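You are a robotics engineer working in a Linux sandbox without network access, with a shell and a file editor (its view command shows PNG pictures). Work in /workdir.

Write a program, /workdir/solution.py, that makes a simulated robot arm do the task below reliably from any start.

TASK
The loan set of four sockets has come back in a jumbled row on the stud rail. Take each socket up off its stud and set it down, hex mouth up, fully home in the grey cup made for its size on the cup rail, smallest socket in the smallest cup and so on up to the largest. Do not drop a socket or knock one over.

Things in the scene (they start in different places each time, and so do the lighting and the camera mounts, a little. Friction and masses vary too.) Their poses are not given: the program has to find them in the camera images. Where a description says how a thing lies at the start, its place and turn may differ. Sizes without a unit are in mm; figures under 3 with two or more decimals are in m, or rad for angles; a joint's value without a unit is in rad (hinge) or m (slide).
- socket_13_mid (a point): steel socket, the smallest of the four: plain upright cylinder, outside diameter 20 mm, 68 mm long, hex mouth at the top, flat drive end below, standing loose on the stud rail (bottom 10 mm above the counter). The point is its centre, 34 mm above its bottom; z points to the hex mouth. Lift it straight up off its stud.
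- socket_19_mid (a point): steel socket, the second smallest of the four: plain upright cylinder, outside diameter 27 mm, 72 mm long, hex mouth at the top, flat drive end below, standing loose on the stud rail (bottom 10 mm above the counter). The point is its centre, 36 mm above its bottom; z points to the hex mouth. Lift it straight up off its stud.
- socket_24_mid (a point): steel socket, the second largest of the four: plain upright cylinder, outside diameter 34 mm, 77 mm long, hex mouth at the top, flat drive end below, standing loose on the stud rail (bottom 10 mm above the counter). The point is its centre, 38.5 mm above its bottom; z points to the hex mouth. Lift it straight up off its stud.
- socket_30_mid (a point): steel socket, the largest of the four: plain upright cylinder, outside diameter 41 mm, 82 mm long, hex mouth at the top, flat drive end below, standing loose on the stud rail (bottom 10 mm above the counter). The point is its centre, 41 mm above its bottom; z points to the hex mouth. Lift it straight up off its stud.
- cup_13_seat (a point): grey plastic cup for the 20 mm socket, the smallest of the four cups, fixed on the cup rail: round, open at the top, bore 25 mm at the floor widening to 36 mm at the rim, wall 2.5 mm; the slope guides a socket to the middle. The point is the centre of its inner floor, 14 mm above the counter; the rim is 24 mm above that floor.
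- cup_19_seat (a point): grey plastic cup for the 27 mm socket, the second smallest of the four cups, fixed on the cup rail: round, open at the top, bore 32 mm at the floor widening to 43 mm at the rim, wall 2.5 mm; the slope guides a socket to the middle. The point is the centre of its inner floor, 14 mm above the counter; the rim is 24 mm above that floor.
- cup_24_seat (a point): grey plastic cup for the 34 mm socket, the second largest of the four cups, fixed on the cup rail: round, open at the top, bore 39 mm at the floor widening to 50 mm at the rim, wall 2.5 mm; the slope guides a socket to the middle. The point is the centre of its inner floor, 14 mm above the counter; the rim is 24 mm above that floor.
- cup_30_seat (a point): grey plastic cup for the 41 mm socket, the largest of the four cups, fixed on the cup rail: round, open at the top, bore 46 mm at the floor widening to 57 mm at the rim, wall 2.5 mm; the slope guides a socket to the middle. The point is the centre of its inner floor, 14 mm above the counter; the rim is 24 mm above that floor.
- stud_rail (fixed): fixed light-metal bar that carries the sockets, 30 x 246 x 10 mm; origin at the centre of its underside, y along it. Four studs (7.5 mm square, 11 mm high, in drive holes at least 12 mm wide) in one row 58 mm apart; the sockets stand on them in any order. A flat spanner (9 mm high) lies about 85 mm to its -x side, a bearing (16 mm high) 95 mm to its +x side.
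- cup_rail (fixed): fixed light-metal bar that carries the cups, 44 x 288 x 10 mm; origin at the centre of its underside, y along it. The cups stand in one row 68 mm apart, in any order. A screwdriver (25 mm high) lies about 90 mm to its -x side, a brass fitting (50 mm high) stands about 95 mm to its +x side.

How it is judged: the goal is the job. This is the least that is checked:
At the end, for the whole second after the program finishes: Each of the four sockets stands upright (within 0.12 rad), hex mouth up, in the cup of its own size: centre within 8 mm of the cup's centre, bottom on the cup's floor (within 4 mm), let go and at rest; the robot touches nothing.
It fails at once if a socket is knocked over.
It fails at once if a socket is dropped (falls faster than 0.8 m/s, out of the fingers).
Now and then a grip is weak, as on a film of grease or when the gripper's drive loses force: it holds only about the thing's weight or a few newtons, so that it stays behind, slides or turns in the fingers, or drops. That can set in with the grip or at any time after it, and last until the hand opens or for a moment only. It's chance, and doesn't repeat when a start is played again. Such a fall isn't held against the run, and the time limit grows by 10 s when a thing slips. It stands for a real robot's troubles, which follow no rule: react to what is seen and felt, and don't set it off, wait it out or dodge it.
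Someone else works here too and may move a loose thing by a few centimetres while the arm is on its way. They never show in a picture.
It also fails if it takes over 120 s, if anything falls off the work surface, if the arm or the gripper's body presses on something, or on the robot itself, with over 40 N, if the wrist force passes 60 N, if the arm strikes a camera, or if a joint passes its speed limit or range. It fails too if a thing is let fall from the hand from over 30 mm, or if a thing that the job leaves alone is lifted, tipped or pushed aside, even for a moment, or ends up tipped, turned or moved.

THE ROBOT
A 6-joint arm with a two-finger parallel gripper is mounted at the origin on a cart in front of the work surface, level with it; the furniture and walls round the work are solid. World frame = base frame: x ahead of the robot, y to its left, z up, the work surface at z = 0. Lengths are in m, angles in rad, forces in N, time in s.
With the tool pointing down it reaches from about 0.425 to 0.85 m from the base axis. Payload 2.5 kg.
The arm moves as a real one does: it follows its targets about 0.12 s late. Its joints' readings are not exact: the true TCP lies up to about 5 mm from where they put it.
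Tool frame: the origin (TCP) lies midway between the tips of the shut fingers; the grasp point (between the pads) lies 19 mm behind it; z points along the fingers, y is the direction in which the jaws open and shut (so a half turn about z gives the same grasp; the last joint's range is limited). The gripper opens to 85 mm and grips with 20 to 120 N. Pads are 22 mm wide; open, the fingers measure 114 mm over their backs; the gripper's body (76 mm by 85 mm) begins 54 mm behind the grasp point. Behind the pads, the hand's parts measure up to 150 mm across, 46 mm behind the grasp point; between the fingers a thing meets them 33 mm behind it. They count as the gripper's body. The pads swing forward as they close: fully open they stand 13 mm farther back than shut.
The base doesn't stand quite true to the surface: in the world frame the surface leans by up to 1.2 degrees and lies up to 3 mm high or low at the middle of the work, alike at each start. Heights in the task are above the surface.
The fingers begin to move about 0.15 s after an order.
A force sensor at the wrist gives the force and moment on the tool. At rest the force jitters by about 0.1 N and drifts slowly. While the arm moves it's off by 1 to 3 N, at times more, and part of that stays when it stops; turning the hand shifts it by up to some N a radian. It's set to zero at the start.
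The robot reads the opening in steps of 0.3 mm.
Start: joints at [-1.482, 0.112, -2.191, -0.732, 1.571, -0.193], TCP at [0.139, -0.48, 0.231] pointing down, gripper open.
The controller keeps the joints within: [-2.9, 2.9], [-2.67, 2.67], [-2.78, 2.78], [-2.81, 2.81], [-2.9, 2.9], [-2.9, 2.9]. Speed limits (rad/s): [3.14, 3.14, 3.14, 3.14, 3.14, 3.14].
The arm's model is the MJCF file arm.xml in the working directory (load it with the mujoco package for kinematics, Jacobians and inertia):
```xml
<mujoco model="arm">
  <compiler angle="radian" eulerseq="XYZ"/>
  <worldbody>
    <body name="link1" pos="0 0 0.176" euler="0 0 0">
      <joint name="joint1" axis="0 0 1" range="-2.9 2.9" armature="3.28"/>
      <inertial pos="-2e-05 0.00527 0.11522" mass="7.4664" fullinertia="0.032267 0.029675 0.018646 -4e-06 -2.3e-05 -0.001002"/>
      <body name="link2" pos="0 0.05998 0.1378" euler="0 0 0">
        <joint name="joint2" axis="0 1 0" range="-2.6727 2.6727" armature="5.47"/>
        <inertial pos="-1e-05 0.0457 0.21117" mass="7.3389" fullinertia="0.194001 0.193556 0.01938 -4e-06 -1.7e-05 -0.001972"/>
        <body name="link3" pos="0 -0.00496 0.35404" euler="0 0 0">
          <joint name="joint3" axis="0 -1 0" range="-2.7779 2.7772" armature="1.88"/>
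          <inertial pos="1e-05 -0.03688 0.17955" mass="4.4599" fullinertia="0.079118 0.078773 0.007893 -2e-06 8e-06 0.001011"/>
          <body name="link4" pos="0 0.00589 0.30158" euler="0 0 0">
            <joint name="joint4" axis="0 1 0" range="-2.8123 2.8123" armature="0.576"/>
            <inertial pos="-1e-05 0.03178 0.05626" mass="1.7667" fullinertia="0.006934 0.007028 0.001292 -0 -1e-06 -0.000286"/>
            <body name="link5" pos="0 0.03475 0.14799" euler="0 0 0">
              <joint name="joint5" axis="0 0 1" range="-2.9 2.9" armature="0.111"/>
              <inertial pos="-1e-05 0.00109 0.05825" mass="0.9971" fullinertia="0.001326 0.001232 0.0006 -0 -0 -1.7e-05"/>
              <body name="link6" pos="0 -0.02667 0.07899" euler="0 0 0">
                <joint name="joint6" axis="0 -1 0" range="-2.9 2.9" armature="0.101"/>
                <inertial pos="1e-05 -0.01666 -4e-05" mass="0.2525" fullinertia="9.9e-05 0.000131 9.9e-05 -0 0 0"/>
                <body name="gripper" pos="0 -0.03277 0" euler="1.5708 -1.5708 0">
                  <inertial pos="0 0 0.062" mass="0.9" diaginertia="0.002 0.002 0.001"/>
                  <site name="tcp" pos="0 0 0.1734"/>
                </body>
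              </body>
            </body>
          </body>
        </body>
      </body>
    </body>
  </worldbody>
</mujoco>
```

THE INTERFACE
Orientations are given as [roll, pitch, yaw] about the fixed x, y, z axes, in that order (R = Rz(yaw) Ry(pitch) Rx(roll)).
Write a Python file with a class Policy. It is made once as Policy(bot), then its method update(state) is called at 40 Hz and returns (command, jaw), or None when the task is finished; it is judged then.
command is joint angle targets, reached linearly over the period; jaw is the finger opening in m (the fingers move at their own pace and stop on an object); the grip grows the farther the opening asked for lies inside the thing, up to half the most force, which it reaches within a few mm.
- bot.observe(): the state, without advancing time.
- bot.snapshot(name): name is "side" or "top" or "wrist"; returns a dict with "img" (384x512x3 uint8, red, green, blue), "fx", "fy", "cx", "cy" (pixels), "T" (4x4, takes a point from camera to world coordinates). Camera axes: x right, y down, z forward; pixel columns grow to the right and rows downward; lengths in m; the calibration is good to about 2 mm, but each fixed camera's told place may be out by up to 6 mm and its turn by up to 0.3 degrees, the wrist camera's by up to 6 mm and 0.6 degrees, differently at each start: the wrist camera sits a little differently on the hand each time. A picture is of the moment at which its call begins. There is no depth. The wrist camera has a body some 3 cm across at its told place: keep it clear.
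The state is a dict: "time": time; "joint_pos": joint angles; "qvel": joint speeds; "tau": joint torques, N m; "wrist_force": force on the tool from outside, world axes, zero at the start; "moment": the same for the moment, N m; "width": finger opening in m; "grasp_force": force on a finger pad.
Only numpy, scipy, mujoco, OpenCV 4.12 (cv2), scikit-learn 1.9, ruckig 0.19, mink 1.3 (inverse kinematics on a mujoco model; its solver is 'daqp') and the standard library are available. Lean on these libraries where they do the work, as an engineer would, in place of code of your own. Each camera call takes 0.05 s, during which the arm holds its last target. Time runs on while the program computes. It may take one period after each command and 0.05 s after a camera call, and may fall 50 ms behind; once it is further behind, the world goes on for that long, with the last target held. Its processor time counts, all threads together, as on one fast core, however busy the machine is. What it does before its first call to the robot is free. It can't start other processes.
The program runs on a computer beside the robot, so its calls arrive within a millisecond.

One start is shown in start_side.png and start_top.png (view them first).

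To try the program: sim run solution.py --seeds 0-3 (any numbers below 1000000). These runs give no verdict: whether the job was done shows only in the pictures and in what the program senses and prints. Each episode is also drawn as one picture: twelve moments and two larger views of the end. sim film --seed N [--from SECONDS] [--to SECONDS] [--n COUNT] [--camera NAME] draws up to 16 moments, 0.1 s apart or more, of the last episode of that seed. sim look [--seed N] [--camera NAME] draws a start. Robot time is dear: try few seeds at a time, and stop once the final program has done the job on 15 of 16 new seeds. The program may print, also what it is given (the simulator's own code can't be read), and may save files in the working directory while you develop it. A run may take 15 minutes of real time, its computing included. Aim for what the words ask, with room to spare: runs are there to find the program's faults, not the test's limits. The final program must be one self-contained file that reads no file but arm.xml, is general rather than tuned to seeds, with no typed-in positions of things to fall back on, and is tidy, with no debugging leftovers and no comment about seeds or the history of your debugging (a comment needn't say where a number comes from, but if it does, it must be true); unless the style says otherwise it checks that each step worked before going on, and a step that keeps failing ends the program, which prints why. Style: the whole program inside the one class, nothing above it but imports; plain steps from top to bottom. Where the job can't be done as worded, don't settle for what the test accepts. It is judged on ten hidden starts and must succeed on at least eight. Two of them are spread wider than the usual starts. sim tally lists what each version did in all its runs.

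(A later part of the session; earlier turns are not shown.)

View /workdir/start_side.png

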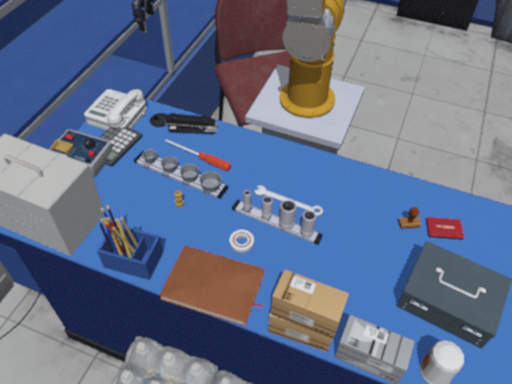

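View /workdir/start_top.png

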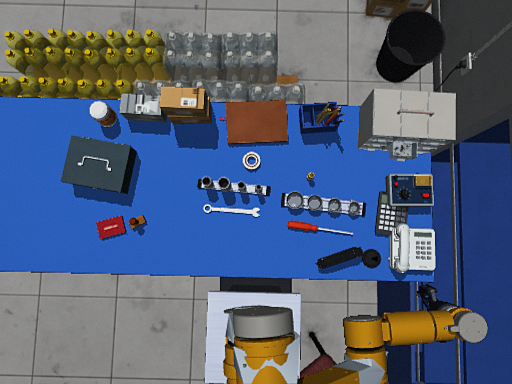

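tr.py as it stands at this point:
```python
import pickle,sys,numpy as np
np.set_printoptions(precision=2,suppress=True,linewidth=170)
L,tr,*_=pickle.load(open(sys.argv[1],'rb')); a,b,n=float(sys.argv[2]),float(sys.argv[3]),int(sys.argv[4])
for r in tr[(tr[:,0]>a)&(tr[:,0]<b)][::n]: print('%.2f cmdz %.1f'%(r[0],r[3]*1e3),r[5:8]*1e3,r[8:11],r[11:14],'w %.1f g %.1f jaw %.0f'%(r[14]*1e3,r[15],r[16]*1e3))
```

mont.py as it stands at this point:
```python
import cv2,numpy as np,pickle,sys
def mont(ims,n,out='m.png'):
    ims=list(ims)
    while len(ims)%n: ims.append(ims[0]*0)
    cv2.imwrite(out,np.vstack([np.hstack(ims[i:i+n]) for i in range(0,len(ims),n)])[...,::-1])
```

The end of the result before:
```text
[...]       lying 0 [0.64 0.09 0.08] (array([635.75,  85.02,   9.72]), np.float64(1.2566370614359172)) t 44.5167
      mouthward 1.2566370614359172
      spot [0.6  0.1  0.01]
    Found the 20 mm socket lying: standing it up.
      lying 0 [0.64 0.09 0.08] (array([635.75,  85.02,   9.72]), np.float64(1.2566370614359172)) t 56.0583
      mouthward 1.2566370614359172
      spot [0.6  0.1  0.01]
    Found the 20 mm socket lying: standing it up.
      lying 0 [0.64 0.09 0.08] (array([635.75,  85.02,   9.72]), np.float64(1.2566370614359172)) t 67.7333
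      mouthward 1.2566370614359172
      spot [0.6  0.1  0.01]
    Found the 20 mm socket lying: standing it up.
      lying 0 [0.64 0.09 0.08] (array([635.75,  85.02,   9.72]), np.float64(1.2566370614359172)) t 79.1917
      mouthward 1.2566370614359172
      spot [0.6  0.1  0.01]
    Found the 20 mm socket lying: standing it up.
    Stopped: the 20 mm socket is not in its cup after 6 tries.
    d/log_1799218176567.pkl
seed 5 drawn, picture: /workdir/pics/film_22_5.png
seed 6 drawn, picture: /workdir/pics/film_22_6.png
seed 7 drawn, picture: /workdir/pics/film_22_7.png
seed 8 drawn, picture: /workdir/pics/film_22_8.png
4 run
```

```bash
cd /workdir; sim film --seed 6 --from 31 --to 36.9 --n 12 --camera side; python tr.py d/log_1799218176567.pkl 35.5 40.5 3;  python -c "
from mont import *
o=[]
for f in('d/log_1799218126249.pkl','d/log_1799218176567.pkl'):
    C=pickle.load(open(f,'rb'))[5]
    o+=[c['img'] for c in C[0][1]+C[2][1]]
mont(o,3)"
```

View /workdir/m.png

View /workdir/pics/film_22_7.png

```text
picture: /workdir/pics/part_1_6.png
35.52 cmdz 166.1 [642.03  98.28 197.13] [5.97 4.7  1.1 ] [ 0.29 -0.08  0.  ] w 38.0 g 0.0 jaw 38
35.59 cmdz 144.2 [642.56  98.23 185.27] [6.12 4.32 0.59] [ 0.3  -0.08 -0.01] w 38.0 g 0.0 jaw 38
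35.67 cmdz 124.1 [641.82  98.11 165.48] [ 5.47  4.89 -0.55] [ 0.34 -0.1  -0.  ] w 38.0 g 0.0 jaw 38
35.74 cmdz 110.7 [640.76  97.97 143.15] [ 5.55  4.65 -1.79] [ 0.38 -0.11 -0.02] w 38.0 g 0.0 jaw 38
35.82 cmdz 105.4 [639.4   97.63 123.08] [ 6.54  4.47 -3.06] [ 0.41 -0.12 -0.01] w 38.0 g 0.0 jaw 38
35.89 cmdz 104.7 [638.33  97.58 109.85] [ 6.2   4.48 -2.95] [ 0.43 -0.11 -0.01] w 38.0 g 0.0 jaw 38
35.97 cmdz 104.7 [638.75  97.51 105.12] [ 5.65  4.68 -2.88] [ 0.4  -0.1  -0.02] w 38.0 g 0.0 jaw 38
36.04 cmdz 104.7 [640.4   97.82 105.99] [ 5.65  4.82 -1.06] [ 0.36 -0.11 -0.01] w 38.0 g 0.0 jaw 38
36.12 cmdz 104.7 [641.02  97.85 106.48] [ 5.67  4.99 -1.11] [ 0.35 -0.11 -0.  ] w 38.0 g 0.0 jaw 38
36.19 cmdz 104.7 [640.6   97.8  105.98] [ 5.44  4.76 -1.73] [ 0.37 -0.09 -0.01] w 38.0 g 0.0 jaw 38
36.27 cmdz 103.9 [640.8   97.87 106.27] [ 5.61  4.77 -1.06] [ 0.36 -0.11 -0.01] w 38.0 g 0.0 jaw 38
36.34 cmdz 99.2 [640.78  98.   105.96] [ 5.43  4.93 -1.14] [ 0.36 -0.09 -0.01] w 38.0 g 0.0 jaw 38
36.42 cmdz 93.3 [641.11  98.15 104.33] [ 5.55  4.73 -0.48] [ 0.34 -0.1  -0.01] w 38.0 g 0.0 jaw 38
36.49 cmdz 87.3 [640.95  98.1   99.4 ] [ 5.63  4.86 -0.99] [ 0.35 -0.1   0.  ] w 38.0 g 0.0 jaw 38
36.57 cmdz 81.3 [639.96  97.9   92.3 ] [ 5.29  4.56 -1.5 ] [ 0.37 -0.09 -0.01] w 38.0 g 0.0 jaw 38
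36.64 cmdz 75.3 [639.58  97.93  85.72] [ 5.28  4.69 -1.42] [ 0.37 -0.1  -0.01] w 38.0 g 0.0 jaw 38
36.72 cmdz 69.3 [639.78  97.88  79.87] [ 5.54  4.77 -1.24] [ 0.36 -0.1  -0.01] w 38.0 g 0.0 jaw 38
36.79 cmdz 63.3 [639.95  97.93  74.11] [ 5.66  4.87 -1.18] [ 0.36 -0.1  -0.01] w 38.0 g 0.0 jaw 38
36.87 cmdz 57.3 [639.97  97.95  68.17] [ 5.13  4.73 -1.09] [ 0.37 -0.1  -0.01] w 38.0 g 0.0 jaw 38
36.94 cmdz 51.3 [639.95  97.94  62.17] [ 5.32  4.38 -1.03] [ 0.36 -0.1  -0.01] w 38.0 g 0.0 jaw 38
37.02 cmdz 45.3 [640.    97.95  56.25] [ 5.5   4.44 -0.97] [ 0.36 -0.1  -0.01] w 38.0 g 0.0 jaw 38
37.09 cmdz 39.3 [640.01  97.97  50.32] [ 5.51  4.75 -1.14] [ 0.36 -0.11 -0.01] w 38.0 g 0.0 jaw 38
37.17 cmdz 33.3 [639.92  97.96  44.26] [ 5.54  4.43 -1.37] [ 0.36 -0.1  -0.01] w 38.0 g 0.0 jaw 38
37.24 cmdz 27.3 [639.57  97.85  37.97] [ 5.46  4.17 -1.01] [ 0.37 -0.11 -0.01] w 38.0 g 0.0 jaw 38
37.32 cmdz 21.7 [639.18  97.81  31.68] [ 5.57  4.45 -1.26] [ 0.37 -0.09 -0.01] w 38.0 g 0.0 jaw 38
37.39 cmdz 19.8 [639.16  97.83  25.69] [ 5.67  4.97 -1.55] [ 0.37 -0.11 -0.  ] w 38.0 g 0.0 jaw 38
37.47 cmdz 19.7 [639.28  97.54  21.3 ] [2.4  6.34 8.69] [-0.27  0.58 -0.35] w 38.0 g 5.8 jaw 38
37.54 cmdz 21.4 [639.96  97.69  21.04] [-5.83  5.02 12.91] [-0.94  2.04 -1.12] w 38.0 g 7.1 jaw 38
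37.62 cmdz 23.3 [639.98  97.66  21.  ] [-5.51  4.22 11.36] [-0.9   1.97 -1.08] w 38.0 g 6.4 jaw 38
37.69 cmdz 24.1 [639.99  97.76  21.3 ] [0.4  3.82 3.98] [-0.32  0.86 -0.5 ] w 38.0 g 2.6 jaw 38
37.77 cmdz 24.1 [640.36  97.77  22.41] [ 5.41  4.56 -1.27] [ 0.34 -0.11 -0.01] w 38.0 g 0.0 jaw 38
37.84 cmdz 24.1 [640.23  98.22  23.11] [ 5.28  4.62 -1.19] [ 0.38 -0.1  -0.01] w 38.0 g 0.0 jaw 38
37.92 cmdz 24.1 [640.17  98.    23.4 ] [ 5.3   4.48 -1.42] [ 0.35 -0.1  -0.  ] w 38.0 g 0.0 jaw 10
37.99 cmdz 24.1 [640.16  98.18  23.65] [ 5.41  4.79 -1.33] [ 0.37 -0.1  -0.01] w 38.0 g 0.0 jaw 10
38.07 cmdz 24.1 [640.21  98.14  23.9 ] [ 5.58  4.75 -1.18] [ 0.37 -0.1  -0.01] w 38.0 g 0.0 jaw 10
38.14 cmdz 24.1 [640.22  98.15  24.05] [ 5.64  4.62 -1.45] [ 0.36 -0.1  -0.01] w 28.5 g 0.0 jaw 10
38.22 cmdz 24.1 [640.21  98.22  24.16] [ 5.37  4.67 -1.47] [ 0.36 -0.09 -0.01] w 17.2 g 0.0 jaw 10
38.29 cmdz 24.1 [640.27  98.14  24.23] [ 5.48  4.72 -1.41] [ 0.36 -0.1  -0.01] w 10.0 g 0.0 jaw 10
38.37 cmdz 24.1 [640.17  98.25  24.24] [ 5.48  4.86 -1.26] [ 0.37 -0.1  -0.01] w 10.0 g 0.0 jaw 10
38.44 cmdz 24.1 [640.04  98.17  24.13] [ 5.53  4.72 -1.28] [ 0.37 -0.1  -0.01] w 10.0 g 0.0 jaw 10
38.52 cmdz 24.1 [640.    98.18  24.15] [ 5.68  4.82 -1.36] [ 0.37 -0.1  -0.01] w 10.0 g 0.0 jaw 10
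38.59 cmdz 24.1 [639.98  98.22  24.15] [ 5.69  4.67 -1.4 ] [ 0.37 -0.1  -0.01] w 10.0 g 0.0 jaw 10
38.67 cmdz 24.1 [639.98  98.17  24.16] [ 5.62  4.65 -1.3 ] [ 0.36 -0.1  -0.01] w 10.0 g 0.0 jaw 46
38.74 cmdz 24.1 [639.92  98.23  24.13] [ 5.64  4.66 -1.39] [ 0.37 -0.1  -0.01] w 10.0 g 0.0 jaw 46
38.82 cmdz 24.1 [639.95  98.14  24.11] [ 5.68  4.6  -1.22] [ 0.37 -0.1  -0.01] w 10.0 g 0.0 jaw 46
38.89 cmdz 24.1 [639.93  98.18  24.1 ] [ 5.58  4.64 -1.41] [ 0.37 -0.1  -0.  ] w 19.5 g 0.0 jaw 46
38.97 cmdz 24.1 [639.92  98.2   24.11] [ 5.65  4.77 -1.22] [ 0.37 -0.09 -0.  ] w 30.8 g 0.0 jaw 46
39.04 cmdz 24.1 [639.9   98.15  24.09] [ 5.61  4.67 -1.3 ] [ 0.37 -0.09 -0.01] w 41.9 g 0.0 jaw 46
39.12 cmdz 24.1 [640.    98.02  24.15] [ 5.66  4.65 -1.41] [ 0.36 -0.1  -0.01] w 46.0 g 0.0 jaw 46
39.19 cmdz 24.1 [639.96  97.92  24.1 ] [ 5.58  4.72 -1.33] [ 0.37 -0.1  -0.01] w 46.0 g 0.0 jaw 46
39.27 cmdz 25.0 [639.98  97.96  24.15] [ 5.67  4.74 -1.3 ] [ 0.36 -0.1  -0.01] w 46.0 g 0.0 jaw 46
39.34 cmdz 30.8 [639.66  97.93  24.  ] [ 5.81  4.61 -0.88] [ 0.35 -0.11 -0.01] w 46.0 g 0.0 jaw 46
39.42 cmdz 43.4 [638.97  98.58  24.28] [ 5.39  3.51 -2.9 ] [ 0.36 -0.1  -0.01] w 46.0 g 0.0 jaw 46
39.49 cmdz 58.2 [640.06 102.86  30.8 ] [ 5.6   4.02 -3.62] [ 0.39 -0.11 -0.01] w 46.0 g 0.0 jaw 46
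39.57 cmdz 70.6 [642.65 109.08  43.92] [ 6.    4.25 -2.02] [ 0.39 -0.11 -0.01] w 46.0 g 0.0 jaw 46
39.64 cmdz 76.2 [645.7  115.07  59.16] [ 5.48  3.99 -0.66] [ 0.34 -0.1  -0.01] w 46.0 g 0.0 jaw 46
39.72 cmdz 76.9 [648.59 121.19  71.55] [5.52 5.51 0.4 ] [ 0.34 -0.09 -0.01] w 46.0 g 0.0 jaw 46
39.79 cmdz 77.8 [650.21 125.48  77.3 ] [ 5.59  5.41 -0.04] [ 0.37 -0.11  0.  ] w 46.0 g 0.0 jaw 46
39.87 cmdz 83.7 [649.3  126.21  77.  ] [ 5.84  5.09 -1.29] [ 0.37 -0.11 -0.  ] w 46.0 g 0.0 jaw 46
39.94 cmdz 97.7 [647.19 125.73  76.46] [ 5.44  4.81 -2.83] [ 0.41 -0.12 -0.  ] w 46.0 g 0.0 jaw 46
40.02 cmdz 119.6 [646.12 125.61  82.67] [ 5.6   4.97 -3.84] [ 0.44 -0.11 -0.01] w 46.0 g 0.0 jaw 46
40.09 cmdz 145.1 [646.77 125.68  98.41] [ 6.31  4.44 -2.56] [ 0.41 -0.13 -0.  ] w 46.0 g 0.0 jaw 46
40.17 cmdz 169.4 [647.72 125.94 121.04] [ 5.98  4.77 -1.81] [ 0.39 -0.11 -0.01] w 46.0 g 0.0 jaw 46
40.24 cmdz 187.5 [649.05 126.22 147.2 ] [ 6.31  4.01 -1.01] [ 0.35 -0.1  -0.01] w 46.0 g 0.0 jaw 46
40.32 cmdz 197.2 [650.34 126.63 171.8 ] [ 5.42  5.1  -0.07] [ 0.32 -0.09 -0.01] w 46.0 g 0.0 jaw 46
40.39 cmdz 199.9 [651.05 126.82 189.79] [ 5.83  5.05 -0.34] [ 0.29 -0.09 -0.  ] w 46.0 g 0.0 jaw 46
40.47 cmdz 200.0 [650.89 126.81 198.82] [5.77 4.88 0.12] [ 0.3  -0.08 -0.01] w 46.0 g 0.0 jaw 85
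```

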